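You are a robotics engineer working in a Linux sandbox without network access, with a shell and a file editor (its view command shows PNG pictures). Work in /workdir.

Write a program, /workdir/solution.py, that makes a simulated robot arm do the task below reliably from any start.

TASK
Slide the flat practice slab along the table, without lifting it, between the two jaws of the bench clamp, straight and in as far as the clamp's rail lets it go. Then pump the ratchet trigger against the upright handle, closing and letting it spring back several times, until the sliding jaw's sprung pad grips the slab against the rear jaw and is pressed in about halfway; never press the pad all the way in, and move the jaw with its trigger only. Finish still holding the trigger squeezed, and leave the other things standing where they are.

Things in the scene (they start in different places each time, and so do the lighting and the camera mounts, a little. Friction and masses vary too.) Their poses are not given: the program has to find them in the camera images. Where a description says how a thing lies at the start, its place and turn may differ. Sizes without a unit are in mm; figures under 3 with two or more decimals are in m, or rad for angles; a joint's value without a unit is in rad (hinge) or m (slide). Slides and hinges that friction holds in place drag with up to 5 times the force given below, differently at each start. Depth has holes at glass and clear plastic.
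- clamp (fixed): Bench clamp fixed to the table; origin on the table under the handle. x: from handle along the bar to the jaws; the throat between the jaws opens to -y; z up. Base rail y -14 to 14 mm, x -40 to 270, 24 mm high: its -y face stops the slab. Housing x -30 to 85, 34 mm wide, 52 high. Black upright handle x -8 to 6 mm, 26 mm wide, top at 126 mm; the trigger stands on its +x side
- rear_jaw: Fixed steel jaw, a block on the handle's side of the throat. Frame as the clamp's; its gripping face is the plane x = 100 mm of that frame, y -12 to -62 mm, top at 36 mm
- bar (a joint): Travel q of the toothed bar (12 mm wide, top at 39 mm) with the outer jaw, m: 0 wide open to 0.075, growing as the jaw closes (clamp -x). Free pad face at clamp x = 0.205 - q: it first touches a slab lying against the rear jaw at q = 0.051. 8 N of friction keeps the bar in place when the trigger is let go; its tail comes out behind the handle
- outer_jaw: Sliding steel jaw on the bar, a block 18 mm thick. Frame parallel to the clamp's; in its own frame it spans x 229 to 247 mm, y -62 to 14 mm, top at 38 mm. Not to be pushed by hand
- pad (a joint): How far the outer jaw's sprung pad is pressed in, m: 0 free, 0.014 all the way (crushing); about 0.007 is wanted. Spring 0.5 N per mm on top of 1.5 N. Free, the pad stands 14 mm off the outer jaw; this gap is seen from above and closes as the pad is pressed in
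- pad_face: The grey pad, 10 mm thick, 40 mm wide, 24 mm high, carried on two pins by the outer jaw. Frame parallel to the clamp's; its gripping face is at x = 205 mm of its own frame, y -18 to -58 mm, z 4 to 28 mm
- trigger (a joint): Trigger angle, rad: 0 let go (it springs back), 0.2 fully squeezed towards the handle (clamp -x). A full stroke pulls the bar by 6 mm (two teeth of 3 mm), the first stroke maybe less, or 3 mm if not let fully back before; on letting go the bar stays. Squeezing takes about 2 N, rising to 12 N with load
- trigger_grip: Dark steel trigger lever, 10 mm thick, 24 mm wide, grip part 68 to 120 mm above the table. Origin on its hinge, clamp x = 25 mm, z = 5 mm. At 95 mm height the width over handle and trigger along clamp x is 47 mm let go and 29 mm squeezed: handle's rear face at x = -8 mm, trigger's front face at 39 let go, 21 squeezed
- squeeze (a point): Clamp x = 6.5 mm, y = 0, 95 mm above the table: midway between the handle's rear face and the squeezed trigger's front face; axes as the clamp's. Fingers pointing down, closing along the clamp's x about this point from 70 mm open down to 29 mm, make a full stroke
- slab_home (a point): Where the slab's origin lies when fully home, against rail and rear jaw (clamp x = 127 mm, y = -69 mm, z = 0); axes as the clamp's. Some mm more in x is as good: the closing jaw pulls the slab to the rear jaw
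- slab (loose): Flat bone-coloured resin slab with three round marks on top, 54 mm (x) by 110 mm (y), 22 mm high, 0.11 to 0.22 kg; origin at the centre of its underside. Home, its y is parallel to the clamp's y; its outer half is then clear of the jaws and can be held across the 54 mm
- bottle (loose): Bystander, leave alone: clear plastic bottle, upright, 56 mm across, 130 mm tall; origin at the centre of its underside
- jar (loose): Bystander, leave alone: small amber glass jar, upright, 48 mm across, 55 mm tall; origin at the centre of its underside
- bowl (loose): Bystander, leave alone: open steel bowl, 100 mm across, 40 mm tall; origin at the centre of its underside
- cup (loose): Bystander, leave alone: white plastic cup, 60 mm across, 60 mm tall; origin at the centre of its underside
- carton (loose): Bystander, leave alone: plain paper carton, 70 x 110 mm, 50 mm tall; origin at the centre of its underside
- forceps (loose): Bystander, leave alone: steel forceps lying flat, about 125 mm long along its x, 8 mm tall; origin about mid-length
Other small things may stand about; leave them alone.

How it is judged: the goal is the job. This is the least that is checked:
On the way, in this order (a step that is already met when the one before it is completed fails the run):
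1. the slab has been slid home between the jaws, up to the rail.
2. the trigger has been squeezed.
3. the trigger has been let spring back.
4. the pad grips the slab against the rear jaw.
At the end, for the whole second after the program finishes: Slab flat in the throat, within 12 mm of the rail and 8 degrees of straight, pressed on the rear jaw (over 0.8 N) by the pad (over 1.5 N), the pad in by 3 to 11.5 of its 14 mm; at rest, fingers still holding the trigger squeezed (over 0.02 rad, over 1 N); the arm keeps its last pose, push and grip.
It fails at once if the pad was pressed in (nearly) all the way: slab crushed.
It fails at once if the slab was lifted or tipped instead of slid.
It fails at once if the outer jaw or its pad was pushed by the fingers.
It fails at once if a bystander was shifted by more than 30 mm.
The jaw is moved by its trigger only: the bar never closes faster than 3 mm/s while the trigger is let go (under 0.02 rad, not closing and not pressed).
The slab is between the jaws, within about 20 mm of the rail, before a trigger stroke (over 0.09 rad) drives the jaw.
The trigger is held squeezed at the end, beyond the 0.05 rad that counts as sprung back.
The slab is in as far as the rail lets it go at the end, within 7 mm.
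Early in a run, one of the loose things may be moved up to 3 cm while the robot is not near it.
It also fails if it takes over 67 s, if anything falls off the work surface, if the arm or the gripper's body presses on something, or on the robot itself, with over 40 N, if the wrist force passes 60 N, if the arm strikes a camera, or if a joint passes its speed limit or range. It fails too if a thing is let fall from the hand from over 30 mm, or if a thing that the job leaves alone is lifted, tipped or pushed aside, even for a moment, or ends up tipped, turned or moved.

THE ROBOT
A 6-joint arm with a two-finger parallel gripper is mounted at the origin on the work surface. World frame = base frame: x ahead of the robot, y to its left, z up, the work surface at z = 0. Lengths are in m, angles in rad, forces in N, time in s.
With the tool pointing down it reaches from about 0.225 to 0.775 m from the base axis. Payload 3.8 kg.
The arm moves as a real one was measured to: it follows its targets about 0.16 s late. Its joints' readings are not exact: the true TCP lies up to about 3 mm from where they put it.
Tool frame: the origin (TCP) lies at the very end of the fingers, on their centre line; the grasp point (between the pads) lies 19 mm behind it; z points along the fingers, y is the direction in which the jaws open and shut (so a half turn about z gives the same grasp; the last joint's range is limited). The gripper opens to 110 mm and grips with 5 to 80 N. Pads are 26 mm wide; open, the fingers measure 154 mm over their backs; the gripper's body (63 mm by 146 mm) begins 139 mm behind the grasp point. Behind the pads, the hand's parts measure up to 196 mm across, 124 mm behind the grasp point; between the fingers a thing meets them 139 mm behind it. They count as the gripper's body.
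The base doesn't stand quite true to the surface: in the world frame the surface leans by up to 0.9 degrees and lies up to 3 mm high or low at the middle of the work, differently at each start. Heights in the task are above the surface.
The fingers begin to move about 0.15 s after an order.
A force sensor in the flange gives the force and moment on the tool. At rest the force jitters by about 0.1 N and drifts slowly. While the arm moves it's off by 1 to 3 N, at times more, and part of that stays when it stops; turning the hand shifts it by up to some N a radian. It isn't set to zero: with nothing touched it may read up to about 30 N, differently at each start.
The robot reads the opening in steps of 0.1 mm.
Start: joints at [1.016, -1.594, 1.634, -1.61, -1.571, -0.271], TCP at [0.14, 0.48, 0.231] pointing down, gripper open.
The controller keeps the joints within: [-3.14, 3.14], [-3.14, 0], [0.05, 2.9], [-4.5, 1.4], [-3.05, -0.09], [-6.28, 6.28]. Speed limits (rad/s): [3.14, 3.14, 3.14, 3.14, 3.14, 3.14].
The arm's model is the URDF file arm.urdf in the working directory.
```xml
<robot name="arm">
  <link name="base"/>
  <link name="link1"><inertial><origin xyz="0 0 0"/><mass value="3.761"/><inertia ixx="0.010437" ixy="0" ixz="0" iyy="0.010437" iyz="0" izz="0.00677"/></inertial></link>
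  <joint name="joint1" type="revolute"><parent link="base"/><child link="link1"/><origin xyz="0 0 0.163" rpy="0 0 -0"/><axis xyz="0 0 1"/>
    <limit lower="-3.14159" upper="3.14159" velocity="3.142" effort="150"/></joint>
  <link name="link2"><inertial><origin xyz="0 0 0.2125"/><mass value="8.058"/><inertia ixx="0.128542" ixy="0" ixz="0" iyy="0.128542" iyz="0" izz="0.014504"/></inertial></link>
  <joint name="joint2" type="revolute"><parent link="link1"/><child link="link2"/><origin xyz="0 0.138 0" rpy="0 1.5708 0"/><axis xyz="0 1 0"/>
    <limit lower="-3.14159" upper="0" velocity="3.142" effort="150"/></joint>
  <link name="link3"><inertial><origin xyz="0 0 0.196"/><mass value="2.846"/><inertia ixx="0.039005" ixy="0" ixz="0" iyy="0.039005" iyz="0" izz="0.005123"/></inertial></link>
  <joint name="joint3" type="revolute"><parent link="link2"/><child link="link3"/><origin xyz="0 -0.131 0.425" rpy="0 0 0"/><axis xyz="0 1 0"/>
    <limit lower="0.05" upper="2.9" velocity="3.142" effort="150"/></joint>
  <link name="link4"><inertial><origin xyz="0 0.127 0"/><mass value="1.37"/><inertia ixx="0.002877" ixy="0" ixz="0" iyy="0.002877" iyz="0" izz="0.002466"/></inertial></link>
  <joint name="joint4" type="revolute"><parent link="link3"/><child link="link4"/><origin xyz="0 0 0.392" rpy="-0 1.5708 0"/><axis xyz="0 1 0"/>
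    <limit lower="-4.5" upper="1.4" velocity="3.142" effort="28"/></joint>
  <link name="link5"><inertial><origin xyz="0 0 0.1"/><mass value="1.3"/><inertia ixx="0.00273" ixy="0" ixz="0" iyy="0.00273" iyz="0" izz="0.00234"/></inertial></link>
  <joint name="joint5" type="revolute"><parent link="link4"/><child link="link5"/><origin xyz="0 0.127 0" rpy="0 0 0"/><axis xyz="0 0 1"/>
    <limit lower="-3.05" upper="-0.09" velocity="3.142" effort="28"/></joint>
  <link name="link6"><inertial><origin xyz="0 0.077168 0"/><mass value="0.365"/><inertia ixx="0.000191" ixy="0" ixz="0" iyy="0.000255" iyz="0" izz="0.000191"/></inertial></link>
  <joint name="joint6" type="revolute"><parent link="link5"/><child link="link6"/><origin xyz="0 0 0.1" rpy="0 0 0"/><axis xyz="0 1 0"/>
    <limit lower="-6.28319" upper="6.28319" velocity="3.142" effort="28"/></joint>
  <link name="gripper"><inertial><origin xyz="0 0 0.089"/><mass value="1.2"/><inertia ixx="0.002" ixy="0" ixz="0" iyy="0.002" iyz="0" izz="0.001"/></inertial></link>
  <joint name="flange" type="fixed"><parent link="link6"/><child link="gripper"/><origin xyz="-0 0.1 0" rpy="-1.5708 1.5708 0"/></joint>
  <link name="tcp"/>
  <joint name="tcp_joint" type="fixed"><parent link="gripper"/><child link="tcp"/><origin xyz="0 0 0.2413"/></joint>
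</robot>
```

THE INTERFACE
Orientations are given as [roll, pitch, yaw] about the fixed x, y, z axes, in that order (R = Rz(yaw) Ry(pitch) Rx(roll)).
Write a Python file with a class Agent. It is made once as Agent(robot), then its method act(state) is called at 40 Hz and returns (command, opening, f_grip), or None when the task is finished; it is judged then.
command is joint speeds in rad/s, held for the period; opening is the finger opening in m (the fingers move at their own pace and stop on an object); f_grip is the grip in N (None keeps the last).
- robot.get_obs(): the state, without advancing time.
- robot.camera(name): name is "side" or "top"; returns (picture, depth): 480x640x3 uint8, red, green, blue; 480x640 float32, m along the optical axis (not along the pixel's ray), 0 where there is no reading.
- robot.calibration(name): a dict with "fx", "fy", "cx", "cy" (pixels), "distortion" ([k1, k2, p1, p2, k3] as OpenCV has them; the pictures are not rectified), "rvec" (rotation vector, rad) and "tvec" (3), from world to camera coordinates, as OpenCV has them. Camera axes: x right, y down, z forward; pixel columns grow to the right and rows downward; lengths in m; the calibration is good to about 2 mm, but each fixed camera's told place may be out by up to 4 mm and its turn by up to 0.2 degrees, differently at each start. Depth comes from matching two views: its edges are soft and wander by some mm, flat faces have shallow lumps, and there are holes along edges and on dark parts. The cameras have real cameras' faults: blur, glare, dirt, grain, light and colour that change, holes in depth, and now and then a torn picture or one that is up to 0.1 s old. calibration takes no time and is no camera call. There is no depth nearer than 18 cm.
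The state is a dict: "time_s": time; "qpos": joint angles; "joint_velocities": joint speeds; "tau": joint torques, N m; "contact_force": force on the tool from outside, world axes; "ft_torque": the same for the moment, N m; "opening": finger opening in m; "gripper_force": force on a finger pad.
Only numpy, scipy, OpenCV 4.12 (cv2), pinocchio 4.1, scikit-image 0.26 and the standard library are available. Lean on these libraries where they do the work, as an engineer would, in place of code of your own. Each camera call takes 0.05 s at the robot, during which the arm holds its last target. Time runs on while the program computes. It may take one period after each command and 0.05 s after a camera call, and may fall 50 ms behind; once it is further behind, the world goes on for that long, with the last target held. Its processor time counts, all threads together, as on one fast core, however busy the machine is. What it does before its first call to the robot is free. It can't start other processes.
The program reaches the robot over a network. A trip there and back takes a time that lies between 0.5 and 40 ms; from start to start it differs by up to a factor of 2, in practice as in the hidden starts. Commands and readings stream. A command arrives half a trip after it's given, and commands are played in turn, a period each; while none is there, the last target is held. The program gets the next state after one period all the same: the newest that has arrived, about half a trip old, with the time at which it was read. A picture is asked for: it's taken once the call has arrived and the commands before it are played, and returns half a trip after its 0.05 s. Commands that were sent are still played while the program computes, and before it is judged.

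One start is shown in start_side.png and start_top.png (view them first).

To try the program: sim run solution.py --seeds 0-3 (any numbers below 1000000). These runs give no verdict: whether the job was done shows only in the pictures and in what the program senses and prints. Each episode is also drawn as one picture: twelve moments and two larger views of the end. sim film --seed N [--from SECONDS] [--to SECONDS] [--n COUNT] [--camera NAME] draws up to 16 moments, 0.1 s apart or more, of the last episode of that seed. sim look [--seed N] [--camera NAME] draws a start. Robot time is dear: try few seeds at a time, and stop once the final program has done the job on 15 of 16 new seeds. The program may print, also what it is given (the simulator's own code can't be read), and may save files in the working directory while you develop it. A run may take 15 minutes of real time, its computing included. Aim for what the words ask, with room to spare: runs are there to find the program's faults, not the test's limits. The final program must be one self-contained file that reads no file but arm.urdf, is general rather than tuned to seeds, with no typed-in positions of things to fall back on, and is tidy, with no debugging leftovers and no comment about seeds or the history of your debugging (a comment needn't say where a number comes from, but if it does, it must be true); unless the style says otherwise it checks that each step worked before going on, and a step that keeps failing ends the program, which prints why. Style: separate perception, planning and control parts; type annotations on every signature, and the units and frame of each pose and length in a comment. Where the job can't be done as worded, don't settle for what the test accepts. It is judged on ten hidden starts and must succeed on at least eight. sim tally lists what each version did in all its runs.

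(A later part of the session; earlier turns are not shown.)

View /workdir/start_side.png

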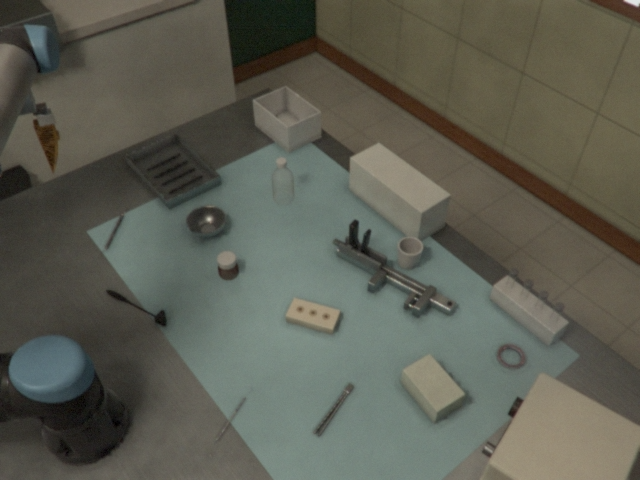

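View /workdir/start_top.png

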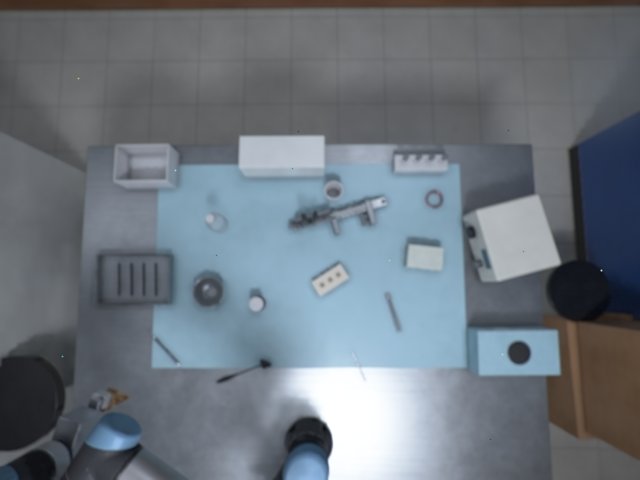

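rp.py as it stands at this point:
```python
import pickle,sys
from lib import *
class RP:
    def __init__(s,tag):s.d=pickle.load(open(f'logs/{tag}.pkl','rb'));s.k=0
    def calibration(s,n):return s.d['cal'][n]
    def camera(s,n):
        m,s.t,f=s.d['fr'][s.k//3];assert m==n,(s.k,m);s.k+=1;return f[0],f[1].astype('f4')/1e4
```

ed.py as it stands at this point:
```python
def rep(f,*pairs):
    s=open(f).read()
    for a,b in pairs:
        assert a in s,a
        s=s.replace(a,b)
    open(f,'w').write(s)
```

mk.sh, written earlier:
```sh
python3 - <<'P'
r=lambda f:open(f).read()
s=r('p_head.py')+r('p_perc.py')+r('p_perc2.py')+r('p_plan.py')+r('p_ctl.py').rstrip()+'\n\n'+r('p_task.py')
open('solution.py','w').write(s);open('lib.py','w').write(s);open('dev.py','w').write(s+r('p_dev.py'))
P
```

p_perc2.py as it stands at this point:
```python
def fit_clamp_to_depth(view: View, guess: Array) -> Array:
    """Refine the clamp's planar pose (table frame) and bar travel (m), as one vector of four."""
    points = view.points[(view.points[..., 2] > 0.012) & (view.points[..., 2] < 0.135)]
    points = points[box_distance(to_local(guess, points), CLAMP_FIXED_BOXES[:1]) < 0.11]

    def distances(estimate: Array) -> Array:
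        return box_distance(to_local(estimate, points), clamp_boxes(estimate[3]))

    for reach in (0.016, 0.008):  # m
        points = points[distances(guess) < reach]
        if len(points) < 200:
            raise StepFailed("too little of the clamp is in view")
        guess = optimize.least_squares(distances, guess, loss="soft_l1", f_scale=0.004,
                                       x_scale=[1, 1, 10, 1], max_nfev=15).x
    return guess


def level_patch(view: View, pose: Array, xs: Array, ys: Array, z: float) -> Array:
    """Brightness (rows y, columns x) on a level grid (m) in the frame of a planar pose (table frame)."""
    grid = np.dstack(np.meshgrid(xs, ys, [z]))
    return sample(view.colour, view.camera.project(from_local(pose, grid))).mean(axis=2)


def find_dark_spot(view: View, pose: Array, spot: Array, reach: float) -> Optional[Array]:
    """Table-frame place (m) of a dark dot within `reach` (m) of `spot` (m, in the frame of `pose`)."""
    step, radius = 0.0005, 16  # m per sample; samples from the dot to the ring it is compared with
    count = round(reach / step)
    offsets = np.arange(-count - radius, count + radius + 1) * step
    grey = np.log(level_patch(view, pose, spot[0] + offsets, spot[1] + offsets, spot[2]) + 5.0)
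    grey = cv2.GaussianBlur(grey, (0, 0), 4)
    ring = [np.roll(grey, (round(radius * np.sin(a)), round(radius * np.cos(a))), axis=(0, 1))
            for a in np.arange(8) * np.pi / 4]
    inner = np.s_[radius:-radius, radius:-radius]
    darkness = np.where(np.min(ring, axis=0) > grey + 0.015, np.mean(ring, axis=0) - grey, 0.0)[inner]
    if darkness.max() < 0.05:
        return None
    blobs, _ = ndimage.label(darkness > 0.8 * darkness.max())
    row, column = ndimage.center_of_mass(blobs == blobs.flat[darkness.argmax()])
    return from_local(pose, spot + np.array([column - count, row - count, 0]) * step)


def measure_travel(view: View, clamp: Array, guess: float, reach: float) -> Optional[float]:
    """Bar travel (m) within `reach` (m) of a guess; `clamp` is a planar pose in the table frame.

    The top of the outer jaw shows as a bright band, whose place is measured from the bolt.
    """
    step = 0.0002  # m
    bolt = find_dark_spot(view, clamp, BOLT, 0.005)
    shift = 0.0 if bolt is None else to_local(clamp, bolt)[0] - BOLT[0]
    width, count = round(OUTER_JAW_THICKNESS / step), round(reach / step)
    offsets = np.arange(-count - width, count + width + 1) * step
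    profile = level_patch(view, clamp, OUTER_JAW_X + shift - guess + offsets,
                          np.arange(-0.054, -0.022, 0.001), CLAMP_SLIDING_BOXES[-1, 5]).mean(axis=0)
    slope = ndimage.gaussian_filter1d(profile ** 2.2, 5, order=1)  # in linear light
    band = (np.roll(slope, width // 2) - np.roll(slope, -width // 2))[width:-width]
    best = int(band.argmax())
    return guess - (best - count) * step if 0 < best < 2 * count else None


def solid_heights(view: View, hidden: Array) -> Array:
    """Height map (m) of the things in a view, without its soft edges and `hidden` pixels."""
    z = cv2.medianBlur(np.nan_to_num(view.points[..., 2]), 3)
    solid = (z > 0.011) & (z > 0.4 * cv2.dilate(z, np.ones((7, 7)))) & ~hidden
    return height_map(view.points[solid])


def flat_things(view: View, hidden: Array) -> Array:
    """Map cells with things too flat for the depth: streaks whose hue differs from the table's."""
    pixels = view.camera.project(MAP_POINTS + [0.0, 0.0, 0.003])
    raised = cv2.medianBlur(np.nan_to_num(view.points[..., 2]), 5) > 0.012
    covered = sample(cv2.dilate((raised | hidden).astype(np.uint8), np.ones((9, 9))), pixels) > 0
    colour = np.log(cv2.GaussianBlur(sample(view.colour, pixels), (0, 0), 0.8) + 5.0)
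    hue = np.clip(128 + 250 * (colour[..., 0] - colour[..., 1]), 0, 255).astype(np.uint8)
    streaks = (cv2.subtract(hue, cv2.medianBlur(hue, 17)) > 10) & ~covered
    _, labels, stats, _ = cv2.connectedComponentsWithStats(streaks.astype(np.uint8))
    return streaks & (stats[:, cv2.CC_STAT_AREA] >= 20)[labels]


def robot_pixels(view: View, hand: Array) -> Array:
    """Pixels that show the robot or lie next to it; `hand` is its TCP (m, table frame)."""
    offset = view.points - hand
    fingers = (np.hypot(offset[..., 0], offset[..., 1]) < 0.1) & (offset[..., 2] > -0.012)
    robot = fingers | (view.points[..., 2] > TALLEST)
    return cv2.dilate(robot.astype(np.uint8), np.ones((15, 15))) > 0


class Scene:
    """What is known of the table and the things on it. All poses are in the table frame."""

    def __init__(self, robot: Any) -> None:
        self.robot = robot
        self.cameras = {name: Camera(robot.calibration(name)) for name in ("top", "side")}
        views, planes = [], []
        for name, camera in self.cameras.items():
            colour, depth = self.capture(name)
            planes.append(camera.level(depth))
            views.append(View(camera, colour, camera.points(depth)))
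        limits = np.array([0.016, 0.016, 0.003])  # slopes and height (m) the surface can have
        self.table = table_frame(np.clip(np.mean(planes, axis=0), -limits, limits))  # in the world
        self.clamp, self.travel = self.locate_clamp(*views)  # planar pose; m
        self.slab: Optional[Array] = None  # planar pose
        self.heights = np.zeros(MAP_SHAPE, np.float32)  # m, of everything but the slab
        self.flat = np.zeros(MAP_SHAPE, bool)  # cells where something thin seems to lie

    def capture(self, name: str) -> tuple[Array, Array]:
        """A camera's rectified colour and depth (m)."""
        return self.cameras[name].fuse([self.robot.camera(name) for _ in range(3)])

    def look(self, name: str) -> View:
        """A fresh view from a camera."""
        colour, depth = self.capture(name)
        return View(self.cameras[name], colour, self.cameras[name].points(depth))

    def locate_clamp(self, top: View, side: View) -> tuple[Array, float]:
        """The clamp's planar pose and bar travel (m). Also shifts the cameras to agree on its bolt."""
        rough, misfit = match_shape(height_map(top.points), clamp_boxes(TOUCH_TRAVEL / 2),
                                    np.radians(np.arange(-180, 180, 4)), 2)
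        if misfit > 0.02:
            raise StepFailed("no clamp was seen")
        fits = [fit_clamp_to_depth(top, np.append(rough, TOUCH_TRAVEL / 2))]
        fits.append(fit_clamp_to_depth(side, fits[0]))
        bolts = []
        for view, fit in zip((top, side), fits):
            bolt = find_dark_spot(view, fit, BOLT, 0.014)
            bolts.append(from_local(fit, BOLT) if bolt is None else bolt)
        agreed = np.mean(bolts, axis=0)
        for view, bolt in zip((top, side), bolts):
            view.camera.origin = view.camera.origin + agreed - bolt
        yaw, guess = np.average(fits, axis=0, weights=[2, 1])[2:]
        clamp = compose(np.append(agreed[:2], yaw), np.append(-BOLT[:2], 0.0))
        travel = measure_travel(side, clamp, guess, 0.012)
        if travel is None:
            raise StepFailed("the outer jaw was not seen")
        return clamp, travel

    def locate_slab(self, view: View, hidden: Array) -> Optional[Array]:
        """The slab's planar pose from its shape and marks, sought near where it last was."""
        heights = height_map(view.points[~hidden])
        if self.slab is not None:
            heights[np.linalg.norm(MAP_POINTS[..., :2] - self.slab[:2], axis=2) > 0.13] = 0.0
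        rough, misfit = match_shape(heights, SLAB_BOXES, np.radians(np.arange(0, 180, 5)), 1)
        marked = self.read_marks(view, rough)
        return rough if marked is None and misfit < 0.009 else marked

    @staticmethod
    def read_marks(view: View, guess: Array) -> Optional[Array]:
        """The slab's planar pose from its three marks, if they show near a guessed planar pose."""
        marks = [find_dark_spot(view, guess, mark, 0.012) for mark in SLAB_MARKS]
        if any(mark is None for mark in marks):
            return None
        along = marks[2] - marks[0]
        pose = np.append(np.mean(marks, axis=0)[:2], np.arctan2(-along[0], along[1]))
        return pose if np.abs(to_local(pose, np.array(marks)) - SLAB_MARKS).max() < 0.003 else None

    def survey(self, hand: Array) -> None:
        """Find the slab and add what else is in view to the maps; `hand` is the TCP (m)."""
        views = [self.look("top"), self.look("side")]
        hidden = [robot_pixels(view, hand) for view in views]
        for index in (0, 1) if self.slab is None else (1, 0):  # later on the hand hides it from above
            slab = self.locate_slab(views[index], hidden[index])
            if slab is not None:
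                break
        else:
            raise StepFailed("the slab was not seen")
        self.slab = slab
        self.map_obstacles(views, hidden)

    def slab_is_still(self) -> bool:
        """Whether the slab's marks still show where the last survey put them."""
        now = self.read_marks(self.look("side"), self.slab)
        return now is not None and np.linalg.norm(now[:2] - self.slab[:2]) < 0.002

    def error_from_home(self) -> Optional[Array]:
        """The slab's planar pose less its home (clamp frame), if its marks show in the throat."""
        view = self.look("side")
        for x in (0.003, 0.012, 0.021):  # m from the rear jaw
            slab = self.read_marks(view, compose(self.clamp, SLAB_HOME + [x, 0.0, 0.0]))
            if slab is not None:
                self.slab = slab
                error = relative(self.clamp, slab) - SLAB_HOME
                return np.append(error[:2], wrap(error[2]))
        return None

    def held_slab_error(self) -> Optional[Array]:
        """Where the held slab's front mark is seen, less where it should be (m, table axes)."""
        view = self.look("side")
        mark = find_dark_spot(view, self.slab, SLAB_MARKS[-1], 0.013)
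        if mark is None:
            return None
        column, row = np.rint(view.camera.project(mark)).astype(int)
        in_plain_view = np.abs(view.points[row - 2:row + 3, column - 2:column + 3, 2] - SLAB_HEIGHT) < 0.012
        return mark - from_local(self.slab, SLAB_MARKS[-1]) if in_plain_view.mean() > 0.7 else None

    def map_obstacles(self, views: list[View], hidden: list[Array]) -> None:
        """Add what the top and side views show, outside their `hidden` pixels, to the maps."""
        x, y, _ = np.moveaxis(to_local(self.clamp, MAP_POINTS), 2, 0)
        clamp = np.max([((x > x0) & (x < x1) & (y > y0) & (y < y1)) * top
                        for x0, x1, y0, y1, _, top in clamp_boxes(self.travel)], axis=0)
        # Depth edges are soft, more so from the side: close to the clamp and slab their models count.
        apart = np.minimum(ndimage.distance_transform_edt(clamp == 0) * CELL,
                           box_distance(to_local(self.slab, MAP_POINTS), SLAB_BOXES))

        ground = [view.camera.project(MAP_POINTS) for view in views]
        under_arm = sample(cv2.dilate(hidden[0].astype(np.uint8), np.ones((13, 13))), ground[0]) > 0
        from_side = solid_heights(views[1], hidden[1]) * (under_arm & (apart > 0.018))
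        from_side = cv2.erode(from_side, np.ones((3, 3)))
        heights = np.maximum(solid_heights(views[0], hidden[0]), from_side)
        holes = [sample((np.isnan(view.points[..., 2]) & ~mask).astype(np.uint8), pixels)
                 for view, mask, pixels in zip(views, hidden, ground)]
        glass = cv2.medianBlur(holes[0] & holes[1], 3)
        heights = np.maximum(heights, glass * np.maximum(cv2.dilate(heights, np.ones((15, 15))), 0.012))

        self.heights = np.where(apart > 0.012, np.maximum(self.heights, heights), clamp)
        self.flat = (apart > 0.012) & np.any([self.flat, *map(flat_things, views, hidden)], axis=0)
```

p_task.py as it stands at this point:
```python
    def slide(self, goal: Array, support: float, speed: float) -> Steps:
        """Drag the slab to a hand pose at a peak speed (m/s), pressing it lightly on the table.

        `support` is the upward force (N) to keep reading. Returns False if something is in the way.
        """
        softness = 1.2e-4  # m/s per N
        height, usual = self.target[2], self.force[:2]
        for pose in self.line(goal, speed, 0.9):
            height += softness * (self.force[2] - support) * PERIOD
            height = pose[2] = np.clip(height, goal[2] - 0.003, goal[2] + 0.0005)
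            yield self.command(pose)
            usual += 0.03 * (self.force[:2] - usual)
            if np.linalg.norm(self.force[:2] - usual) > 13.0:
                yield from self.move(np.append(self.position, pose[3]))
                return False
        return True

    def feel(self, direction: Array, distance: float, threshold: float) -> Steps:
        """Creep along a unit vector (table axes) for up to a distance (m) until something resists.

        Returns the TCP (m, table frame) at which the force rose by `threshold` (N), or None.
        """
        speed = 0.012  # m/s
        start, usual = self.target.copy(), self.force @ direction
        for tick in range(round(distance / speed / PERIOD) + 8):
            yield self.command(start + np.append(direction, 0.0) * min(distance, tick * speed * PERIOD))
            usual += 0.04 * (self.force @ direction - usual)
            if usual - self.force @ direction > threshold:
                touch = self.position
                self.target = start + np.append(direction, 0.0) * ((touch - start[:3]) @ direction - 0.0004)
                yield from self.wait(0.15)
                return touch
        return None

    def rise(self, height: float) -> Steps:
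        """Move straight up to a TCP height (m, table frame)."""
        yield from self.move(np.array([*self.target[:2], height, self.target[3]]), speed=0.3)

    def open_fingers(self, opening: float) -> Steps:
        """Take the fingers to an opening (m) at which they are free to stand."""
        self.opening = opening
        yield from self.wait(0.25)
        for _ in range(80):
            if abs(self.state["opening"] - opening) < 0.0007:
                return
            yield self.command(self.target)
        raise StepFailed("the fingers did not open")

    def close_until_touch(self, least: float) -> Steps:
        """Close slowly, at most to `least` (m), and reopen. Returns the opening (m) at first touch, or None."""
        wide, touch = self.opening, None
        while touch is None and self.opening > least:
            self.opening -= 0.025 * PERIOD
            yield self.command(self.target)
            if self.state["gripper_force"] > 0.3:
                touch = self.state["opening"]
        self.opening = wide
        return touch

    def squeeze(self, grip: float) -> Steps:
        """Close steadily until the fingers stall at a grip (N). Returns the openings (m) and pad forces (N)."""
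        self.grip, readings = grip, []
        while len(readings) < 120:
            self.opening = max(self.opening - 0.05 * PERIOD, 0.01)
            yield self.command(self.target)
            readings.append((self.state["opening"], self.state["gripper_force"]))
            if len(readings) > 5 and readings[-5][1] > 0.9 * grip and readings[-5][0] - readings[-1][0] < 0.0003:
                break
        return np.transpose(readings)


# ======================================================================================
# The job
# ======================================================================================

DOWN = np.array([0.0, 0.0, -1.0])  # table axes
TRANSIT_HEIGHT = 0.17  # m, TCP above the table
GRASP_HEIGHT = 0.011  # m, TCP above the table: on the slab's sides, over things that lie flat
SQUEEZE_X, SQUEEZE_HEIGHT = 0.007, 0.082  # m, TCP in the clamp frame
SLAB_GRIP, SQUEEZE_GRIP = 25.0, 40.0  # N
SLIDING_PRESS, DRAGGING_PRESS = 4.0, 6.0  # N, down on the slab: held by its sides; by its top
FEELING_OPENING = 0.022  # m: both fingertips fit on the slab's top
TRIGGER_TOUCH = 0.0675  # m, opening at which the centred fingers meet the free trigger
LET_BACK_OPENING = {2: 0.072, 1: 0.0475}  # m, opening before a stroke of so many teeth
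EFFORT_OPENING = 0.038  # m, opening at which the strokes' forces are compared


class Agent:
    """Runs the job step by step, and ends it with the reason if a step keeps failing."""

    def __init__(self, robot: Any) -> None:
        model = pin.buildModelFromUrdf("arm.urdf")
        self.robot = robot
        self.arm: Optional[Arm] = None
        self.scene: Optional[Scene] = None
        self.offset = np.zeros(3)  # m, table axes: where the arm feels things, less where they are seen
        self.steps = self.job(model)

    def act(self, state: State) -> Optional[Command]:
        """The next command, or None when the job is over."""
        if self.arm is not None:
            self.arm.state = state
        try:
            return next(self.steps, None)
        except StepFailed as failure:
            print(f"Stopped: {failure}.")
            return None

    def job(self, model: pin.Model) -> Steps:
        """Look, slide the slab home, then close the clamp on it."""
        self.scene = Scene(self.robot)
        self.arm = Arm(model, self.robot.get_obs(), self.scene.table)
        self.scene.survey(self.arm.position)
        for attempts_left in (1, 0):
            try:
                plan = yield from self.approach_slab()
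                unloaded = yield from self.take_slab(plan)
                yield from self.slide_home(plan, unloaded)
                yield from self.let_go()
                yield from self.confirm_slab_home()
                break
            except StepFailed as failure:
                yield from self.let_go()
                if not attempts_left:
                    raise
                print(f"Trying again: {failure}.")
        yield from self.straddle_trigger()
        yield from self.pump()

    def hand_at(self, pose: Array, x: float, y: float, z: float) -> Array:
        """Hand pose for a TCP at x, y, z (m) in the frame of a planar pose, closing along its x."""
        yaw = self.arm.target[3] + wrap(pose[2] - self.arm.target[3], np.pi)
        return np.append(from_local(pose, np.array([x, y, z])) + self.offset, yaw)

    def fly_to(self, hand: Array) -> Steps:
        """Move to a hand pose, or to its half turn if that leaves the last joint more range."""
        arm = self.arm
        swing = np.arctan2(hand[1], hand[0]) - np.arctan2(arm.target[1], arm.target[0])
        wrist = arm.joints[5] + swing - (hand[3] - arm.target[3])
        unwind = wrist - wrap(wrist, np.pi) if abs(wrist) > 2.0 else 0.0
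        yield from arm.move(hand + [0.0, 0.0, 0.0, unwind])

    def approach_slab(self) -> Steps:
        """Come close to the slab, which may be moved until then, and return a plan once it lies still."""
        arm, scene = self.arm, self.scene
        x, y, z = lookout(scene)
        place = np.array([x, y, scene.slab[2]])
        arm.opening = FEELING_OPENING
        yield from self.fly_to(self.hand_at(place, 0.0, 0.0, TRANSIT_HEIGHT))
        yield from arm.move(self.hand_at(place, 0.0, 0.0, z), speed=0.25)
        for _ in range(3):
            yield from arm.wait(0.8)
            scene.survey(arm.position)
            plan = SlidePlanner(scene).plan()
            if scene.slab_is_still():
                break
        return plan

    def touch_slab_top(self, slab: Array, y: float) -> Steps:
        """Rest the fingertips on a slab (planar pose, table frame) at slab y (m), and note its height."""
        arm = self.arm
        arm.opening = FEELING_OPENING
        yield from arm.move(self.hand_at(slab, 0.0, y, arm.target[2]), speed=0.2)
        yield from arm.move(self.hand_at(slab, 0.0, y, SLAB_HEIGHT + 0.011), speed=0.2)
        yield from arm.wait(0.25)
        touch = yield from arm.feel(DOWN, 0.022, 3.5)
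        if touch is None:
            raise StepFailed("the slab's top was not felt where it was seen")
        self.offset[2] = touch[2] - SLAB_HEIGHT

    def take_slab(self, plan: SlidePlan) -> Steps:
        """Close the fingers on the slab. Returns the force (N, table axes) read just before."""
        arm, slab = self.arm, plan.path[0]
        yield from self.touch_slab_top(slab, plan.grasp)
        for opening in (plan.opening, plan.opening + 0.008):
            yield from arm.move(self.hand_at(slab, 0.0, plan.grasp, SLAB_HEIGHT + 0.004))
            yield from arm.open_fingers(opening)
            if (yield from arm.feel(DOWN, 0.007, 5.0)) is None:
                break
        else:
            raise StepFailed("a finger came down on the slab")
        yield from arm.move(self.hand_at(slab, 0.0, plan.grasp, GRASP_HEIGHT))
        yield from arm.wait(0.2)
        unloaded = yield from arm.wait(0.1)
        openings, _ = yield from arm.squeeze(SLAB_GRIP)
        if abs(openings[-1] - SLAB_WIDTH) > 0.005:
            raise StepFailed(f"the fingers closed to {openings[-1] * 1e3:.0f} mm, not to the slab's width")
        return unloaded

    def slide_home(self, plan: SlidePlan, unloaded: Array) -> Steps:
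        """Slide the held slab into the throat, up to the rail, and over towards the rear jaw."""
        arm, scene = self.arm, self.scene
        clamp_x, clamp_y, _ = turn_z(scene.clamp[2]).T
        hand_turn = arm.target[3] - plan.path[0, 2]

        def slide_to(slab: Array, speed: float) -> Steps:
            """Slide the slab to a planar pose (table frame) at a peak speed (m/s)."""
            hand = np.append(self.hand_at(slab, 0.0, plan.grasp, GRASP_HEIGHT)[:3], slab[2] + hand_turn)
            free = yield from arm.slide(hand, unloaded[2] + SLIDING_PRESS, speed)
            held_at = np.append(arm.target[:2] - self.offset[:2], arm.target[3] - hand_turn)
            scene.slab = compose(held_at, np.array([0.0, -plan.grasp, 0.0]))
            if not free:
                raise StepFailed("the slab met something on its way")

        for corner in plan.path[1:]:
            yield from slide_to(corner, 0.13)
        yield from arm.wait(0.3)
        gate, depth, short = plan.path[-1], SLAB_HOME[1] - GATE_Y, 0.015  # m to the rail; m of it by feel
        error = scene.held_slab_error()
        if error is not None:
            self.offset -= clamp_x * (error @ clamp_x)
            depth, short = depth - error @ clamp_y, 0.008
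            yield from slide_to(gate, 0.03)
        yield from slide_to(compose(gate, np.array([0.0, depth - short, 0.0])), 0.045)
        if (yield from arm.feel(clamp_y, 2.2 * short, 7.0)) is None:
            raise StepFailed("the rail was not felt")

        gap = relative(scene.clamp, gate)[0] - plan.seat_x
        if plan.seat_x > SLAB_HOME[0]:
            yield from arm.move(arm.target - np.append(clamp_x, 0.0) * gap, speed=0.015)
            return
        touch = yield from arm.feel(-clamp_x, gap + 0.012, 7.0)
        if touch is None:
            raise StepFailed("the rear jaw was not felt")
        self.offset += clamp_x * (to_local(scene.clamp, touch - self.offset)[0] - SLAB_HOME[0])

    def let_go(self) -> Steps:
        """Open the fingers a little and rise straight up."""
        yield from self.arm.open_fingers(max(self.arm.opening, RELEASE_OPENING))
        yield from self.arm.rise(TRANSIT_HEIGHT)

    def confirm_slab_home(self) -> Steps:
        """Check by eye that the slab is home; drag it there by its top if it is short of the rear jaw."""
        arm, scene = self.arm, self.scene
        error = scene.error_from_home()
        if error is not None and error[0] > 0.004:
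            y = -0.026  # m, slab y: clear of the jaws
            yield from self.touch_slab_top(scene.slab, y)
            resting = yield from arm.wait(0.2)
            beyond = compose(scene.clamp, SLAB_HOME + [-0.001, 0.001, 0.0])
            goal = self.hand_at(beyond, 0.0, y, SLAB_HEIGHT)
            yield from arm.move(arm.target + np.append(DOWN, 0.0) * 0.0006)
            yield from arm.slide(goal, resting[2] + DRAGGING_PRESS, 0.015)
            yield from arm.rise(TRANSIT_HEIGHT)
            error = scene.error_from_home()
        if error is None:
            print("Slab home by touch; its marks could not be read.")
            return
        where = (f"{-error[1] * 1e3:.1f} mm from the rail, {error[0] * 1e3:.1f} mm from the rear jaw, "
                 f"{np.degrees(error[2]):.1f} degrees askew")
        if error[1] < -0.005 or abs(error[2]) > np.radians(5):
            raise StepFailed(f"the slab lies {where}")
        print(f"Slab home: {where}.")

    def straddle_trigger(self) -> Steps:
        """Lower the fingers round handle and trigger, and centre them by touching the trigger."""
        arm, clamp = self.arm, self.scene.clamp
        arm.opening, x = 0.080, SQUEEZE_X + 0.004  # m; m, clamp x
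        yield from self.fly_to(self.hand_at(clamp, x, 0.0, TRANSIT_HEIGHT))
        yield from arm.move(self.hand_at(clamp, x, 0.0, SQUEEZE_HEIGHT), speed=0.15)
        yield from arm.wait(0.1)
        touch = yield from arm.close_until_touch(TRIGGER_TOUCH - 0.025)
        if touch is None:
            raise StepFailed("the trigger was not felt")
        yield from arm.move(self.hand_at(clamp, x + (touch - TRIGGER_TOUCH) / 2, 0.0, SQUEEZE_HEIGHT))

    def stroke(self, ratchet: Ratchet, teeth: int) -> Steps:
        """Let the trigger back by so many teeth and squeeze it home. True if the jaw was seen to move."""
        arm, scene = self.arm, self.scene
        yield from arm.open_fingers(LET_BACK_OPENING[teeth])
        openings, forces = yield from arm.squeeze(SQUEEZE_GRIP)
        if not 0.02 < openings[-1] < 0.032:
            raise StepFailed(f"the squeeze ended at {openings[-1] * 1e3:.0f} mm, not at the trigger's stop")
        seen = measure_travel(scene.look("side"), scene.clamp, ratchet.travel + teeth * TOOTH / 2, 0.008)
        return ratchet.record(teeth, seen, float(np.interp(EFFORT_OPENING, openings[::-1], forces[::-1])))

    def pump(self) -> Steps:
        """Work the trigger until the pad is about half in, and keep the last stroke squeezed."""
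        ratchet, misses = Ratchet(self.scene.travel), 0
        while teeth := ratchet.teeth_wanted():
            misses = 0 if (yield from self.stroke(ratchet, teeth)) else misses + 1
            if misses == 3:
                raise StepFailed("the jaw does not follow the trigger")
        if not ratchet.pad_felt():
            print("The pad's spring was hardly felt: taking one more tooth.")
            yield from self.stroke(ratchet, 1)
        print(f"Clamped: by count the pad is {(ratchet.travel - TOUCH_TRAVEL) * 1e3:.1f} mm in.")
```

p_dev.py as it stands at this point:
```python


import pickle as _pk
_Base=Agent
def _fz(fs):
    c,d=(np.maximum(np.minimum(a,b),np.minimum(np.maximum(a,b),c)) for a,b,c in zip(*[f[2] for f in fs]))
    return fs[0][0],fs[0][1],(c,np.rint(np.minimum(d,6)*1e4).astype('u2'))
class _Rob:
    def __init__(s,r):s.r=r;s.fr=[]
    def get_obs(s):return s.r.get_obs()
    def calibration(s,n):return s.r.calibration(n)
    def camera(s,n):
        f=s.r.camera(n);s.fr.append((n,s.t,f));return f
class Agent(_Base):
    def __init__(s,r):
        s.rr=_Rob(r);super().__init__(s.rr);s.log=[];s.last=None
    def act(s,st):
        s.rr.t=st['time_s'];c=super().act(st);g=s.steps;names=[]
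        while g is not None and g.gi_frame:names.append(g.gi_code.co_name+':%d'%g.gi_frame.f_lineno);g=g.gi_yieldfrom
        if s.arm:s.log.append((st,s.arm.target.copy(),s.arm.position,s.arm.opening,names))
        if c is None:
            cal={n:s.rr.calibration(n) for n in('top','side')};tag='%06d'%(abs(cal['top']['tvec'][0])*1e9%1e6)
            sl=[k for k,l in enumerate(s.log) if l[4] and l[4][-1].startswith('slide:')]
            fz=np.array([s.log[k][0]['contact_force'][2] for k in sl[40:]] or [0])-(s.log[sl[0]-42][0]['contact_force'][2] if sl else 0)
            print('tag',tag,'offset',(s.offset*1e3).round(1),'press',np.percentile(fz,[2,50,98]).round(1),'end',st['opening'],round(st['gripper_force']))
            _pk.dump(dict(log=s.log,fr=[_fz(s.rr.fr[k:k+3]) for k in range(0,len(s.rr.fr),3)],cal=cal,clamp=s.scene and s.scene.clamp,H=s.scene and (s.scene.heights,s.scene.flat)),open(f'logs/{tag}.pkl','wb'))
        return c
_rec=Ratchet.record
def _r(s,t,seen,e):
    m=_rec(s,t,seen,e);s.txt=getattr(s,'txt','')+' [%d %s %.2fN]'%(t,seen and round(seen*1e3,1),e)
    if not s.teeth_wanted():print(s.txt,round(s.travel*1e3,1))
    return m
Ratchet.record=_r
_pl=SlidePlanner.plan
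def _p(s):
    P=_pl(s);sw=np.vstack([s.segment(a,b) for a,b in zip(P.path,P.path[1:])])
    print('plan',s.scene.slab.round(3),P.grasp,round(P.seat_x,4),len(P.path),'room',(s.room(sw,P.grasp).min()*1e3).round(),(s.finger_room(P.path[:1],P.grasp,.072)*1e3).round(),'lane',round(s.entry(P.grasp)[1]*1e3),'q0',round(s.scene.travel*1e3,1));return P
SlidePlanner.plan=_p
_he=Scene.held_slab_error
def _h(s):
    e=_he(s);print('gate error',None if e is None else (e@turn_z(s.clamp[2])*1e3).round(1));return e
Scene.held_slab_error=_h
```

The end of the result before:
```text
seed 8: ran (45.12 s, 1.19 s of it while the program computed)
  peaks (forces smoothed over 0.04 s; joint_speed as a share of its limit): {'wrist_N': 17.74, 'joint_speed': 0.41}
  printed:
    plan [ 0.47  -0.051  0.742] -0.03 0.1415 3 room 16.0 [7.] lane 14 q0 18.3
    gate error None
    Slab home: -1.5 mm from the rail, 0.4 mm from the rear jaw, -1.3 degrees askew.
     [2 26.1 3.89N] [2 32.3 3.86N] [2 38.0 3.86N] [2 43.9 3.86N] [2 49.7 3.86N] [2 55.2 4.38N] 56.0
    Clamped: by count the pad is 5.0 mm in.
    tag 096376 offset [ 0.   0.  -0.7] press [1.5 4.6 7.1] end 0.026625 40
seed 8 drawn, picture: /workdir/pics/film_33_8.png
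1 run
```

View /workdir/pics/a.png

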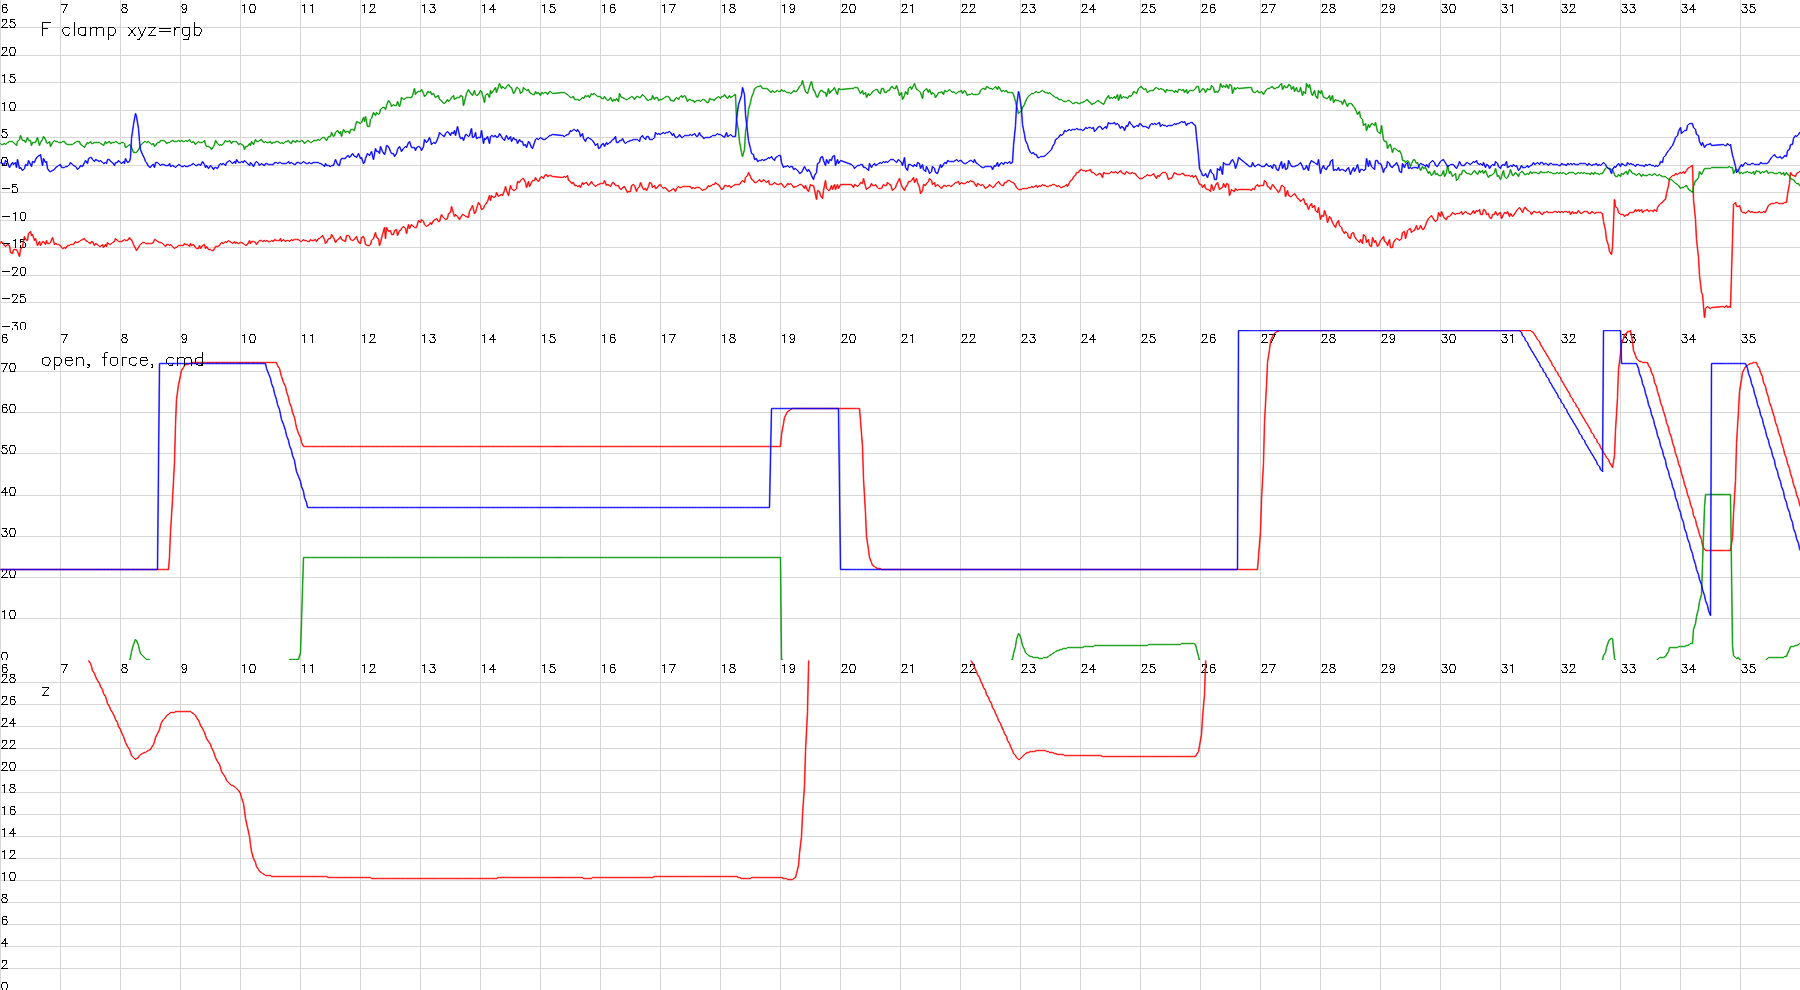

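```bash
cd /workdir; python3 - <<'E'
from rp import *
r=RP('096376');S=Scene(r);r.k=21;v=S.look('side');print(r.t)
a=v.colour[200:400,150:400,::-1].astype('u1');h=cv2.applyColorMap(np.clip(np.nan_to_num(v.points[200:400,150:400,2])/.2*255,0,255).astype('u1'),cv2.COLORMAP_TURBO)
cv2.imwrite('pics/a.png',cv2.resize(np.hstack([a,h]),None,fx=3,fy=3,interpolation=cv2.INTER_CUBIC))
E
```

View /workdir/pics/a.png

```text
15.2
```

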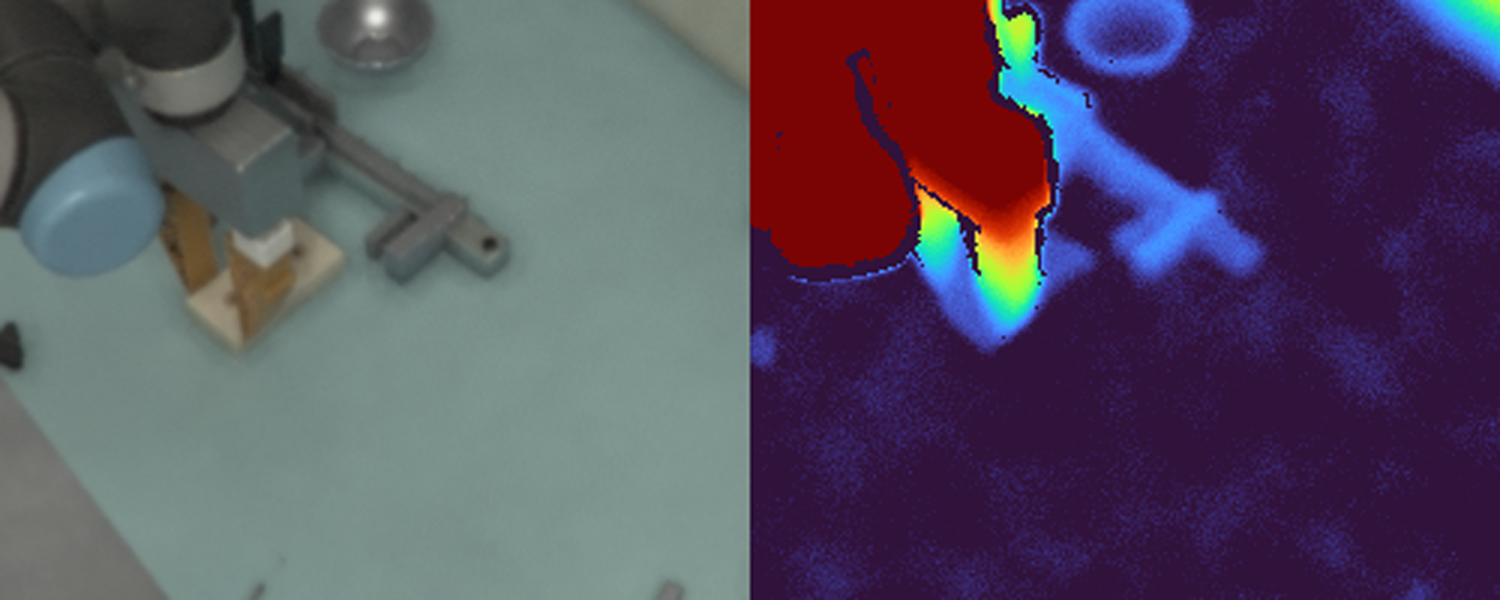

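```bash
cd /workdir; python3 - <<'E'
from ed import rep
s=open('p_perc2.py').read()
a=s.index("    def held_slab_error");b=s.index("    def map_obstacles");s=s[:a]+s[b:]
a=s.index("    def slab_is_still");b=s.index("    def error_from_home")
s=s[:a]+'''    def slab_shift(self) -> Optional[Array]:
        """Where the slab's marks are seen, less where they are thought to be (m, table axes)."""
        seen = self.read_marks(self.look("side"), self.slab)
        return None if seen is None else np.append(seen[:2] - self.slab[:2], 0.0)

'''+s[b:]
open('p_perc2.py','w').write(s)
rep('p_perc2.py',("find_dark_spot(view, guess, mark, 0.012)","find_dark_spot(view, guess, mark, 0.014)"))
rep('p_task.py',("            if scene.slab_is_still():\n","            shift = scene.slab_shift()\n            if shift is not None and np.linalg.norm(shift) < 0.002:\n"),
('''        yield from arm.move(self.hand_at(slab, 0.0, plan.grasp, GRASP_HEIGHT))
        yield from arm.wait(0.2)
''','''        return (yield from self.grip_slab(self.hand_at(slab, 0.0, plan.grasp, GRASP_HEIGHT)))

    def grip_slab(self, hand: Array) -> Steps:
        """Go down to a hand pose and grip the slab. Returns the force (N, table axes) read just before."""
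        arm = self.arm
        yield from arm.move(hand, speed=0.2)
        yield from arm.wait(0.2)
'''),
("        yield from arm.wait(0.3)\n        gate","\n        # Before the throat, take the hand out of the way to see how far the cameras and the arm disagree.\n        holding = arm.target.copy()\n        yield from self.let_go(LOOKING_HEIGHT)\n        error = scene.slab_shift()\n        unloaded = yield from self.grip_slab(holding)\n        gate"),
("        error = scene.held_slab_error()\n",""),
('''    def let_go(self) -> Steps:
        """Open the fingers a little and rise straight up."""''','''    def let_go(self, height: float = TRANSIT_HEIGHT) -> Steps:
        """Open the fingers a little and rise straight up to a TCP height (m, table frame)."""'''),
("self.arm.rise(TRANSIT_HEIGHT)","self.arm.rise(height)"),
("TRANSIT_HEIGHT = 0.17  # m, TCP above the table","TRANSIT_HEIGHT, LOOKING_HEIGHT = 0.17, 0.12  # m, TCP above the table"),
("speed=0.3)\n\n    def open_f","speed=0.3)\n        yield from self.wait(0.1)\n\n    def open_f"))
rep('p_dev.py',("held_slab_error","slab_shift"),("gate error","shift"))
E
sh mk.sh; sim run dev.py --seeds 9-9
```

```text
seed 9: ran (38.55 s, 1.35 s of it while the program computed)
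  peaks (forces smoothed over 0.04 s; joint_speed as a share of its limit): {'wrist_N': 15.38, 'joint_speed': 0.32}
  printed:
    plan [0.506 0.04  2.546] -0.038 0.127 3 room 9.0 [11.] lane 8 q0 18.0
    shift [ 0.1 -0.1  0. ]
    shift None
    Slab home: -1.1 mm from the rail, -0.2 mm from the rear jaw, -0.0 degrees askew.
     [2 24.4 4.08N] [2 30.6 4.08N] [2 36.5 4.07N] [2 42.3 4.07N] [2 48.4 4.07N] [1 51.3 1.26N] [2 57.2 4.68N] 57.4
    Clamped: by count the pad is 6.4 mm in.
    tag 541583 offset [ 0.3 -1.7 -1.5] press [0.7 4.1 6.1] end 0.026375 40
seed 9 drawn, picture: /workdir/pics/film_34_9.png
1 run
```

```bash
cd /workdir; python3 - <<'E'
from rp import *
r=RP('541583');S=Scene(r);r.k=21;v=S.look('side');print(r.t)
g=compose(S.clamp,np.array([.135,GATE_Y,0]));print([(lambda m:m is not None and to_local(g,m))(find_dark_spot(v,g,k,.014)) for k in SLAB_MARKS])
cv2.imwrite('pics/a.png',cv2.resize(v.colour[200:400,230:480,::-1].astype('u1'),None,fx=4,fy=4,interpolation=cv2.INTER_CUBIC))
E
```

View /workdir/pics/a.png

```text
14.6333
[array([-0.00276374, -0.03207692,  0.022     ]), array([-0.00216667, -0.00225   ,  0.022     ]), False]
```

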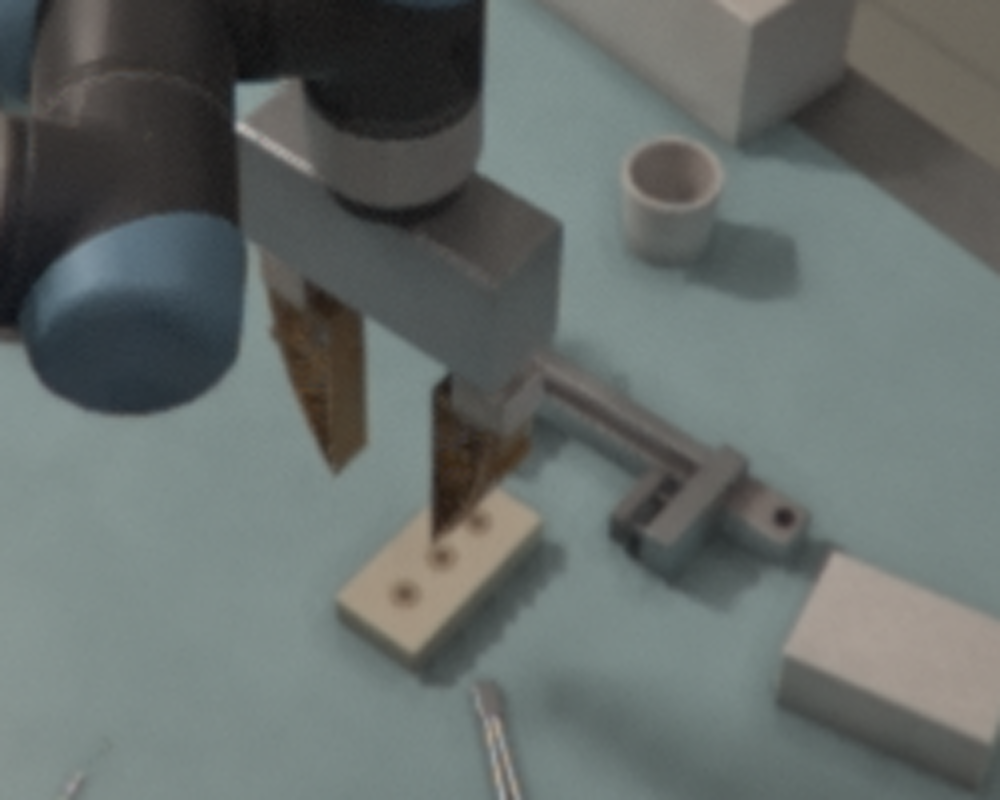

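```bash
cd /workdir; python3 - <<'E'
from ed import rep
rep('p_task.py',('''    def let_go(self, height: float = TRANSIT_HEIGHT) -> Steps:
        """Open the fingers a little and rise straight up to a TCP height (m, table frame)."""''','''    def let_go(self) -> Steps:
        """Open the fingers a little and rise straight up."""'''),("self.arm.rise(height)","self.arm.rise(TRANSIT_HEIGHT)"),
("TRANSIT_HEIGHT, LOOKING_HEIGHT = 0.17, 0.12","TRANSIT_HEIGHT = 0.18"),("let_go(LOOKING_HEIGHT)","let_go()"),
("arm.move(hand, speed=0.2)","arm.move(hand, speed=0.25)"))
E
sh mk.sh; sim run dev.py --seeds 11-12; sim run dev.py --seeds 5-7
```

```text
seed 11: ran (32.62 s, 1.16 s of it while the program computed)
  peaks (forces smoothed over 0.04 s; joint_speed as a share of its limit): {'wrist_N': 16.5, 'joint_speed': 0.35}
  printed:
    plan [ 0.521 -0.08   1.371] -0.03 0.127 2 room 17.0 [110.] lane 9 q0 33.6
    shift [-0.2 -0.   0. ]
    shift [0.1 0.1 0. ]
    Slab home: 0.1 mm from the rail, 0.2 mm from the rear jaw, 0.5 degrees askew.
     [2 41.2 4.16N] [2 47.2 4.11N] [1 50.3 1.26N] [2 55.6 4.73N] 56.2
    Clamped: by count the pad is 5.2 mm in.
    tag 629409 offset [ 0.5  1.7 -4. ] press [2.6 4.3 5.8] end 0.026375 40
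seed 12: ran (36.58 s, 1.28 s of it while the program computed)
  peaks (forces smoothed over 0.04 s; joint_speed as a share of its limit): {'wrist_N': 16.52, 'joint_speed': 0.39}
  printed:
    plan [ 0.495 -0.224  0.758] -0.03 0.127 4 room 18.0 [32.] lane 9 q0 32.9
    shift [-0.  -0.1  0. ]
    shift [-1.9  1.9  0. ]
    Slab home: 0.8 mm from the rail, -1.6 mm from the rear jaw, -1.1 degrees askew.
     [2 38.7 4.18N] [2 44.5 4.19N] [2 50.6 4.19N] [2 56.2 4.85N] 56.6
    Clamped: by count the pad is 5.6 mm in.
    tag 916932 offset [-0.1 -0.5  0.8] press [0.8 3.4 6. ] end 0.026375 40
seed 11 drawn, picture: /workdir/pics/film_36_11.png
seed 12 drawn, picture: /workdir/pics/film_36_12.png
2 run
seed 5: ran (43.18 s, 1.2 s of it while the program computed)
  peaks (forces smoothed over 0.04 s; joint_speed as a share of its limit): {'wrist_N': 17.01, 'joint_speed': 0.3}
  printed:
    plan [ 0.503 -0.167 -0.011] -0.03 0.127 5 room 23.0 [48.] lane 16 q0 18.2
    shift [-0. -0.  0.]
    shift [ 2.8 -0.6  0. ]
    Slab home: -0.2 mm from the rail, -0.2 mm from the rear jaw, -0.7 degrees askew.
     [2 25.0 3.42N] [2 30.4 3.42N] [2 36.3 3.42N] [2 42.2 3.42N] [2 48.1 3.42N] [1 51.0 1.22N] [2 55.8 4.13N] 57.2
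    Clamped: by count the pad is 6.2 mm in.
    tag 139215 offset [ 0.5  3.4 -4. ] press [0.5 3.5 5.5] end 0.02625 40
seed 6: ran (36.11 s, 1.18 s of it while the program computed)
  peaks (forces smoothed over 0.04 s; joint_speed as a share of its limit): {'wrist_N': 14.51, 'joint_speed': 0.33}
  printed:
    plan [ 0.606 -0.129  0.714] -0.022 0.127 4 room 3.0 [-6.] lane 11 q0 29.1
    shift [-0.  0.  0.]
    shift [1.4 0.9 0. ]
    Slab home: 0.7 mm from the rail, 0.3 mm from the rear jaw, -0.5 degrees askew.
     [2 35.9 4.09N] [2 41.1 4.06N] [2 47.7 4.06N] [1 50.6 1.26N] [2 55.0 4.67N] 56.6
    Clamped: by count the pad is 5.6 mm in.
    tag 351459 offset [ 0.1  1.5 -0.6] press [-0.4  2.8  5.9] end 0.02625 40
seed 7: ran (36.08 s, 1.31 s of it while the program computed)
  peaks (forces smoothed over 0.04 s; joint_speed as a share of its limit): {'wrist_N': 18.44, 'joint_speed': 0.39}
  printed:
    plan [ 0.395 -0.171  0.484] -0.03 0.127 2 room 13.0 [67.] lane 9 q0 32.1
    shift [-0.1 -0.   0. ]
    shift [ 0.1 -0.2  0. ]
    Slab home: 0.1 mm from the rail, -1.3 mm from the rear jaw, -0.0 degrees askew.
     [2 39.7 4.24N] [2 45.5 4.20N] [2 51.4 4.20N] [2 57.3 4.85N] 57.5
    Clamped: by count the pad is 6.5 mm in.
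    tag 161859 offset [ 0.3  1.8 -3.1] press [1.2 4.2 6.3] end 0.026375 40
seed 5 drawn, picture: /workdir/pics/film_39_5.png
seed 6 drawn, picture: /workdir/pics/film_39_6.png
seed 7 drawn, picture: /workdir/pics/film_39_7.png
3 run
```

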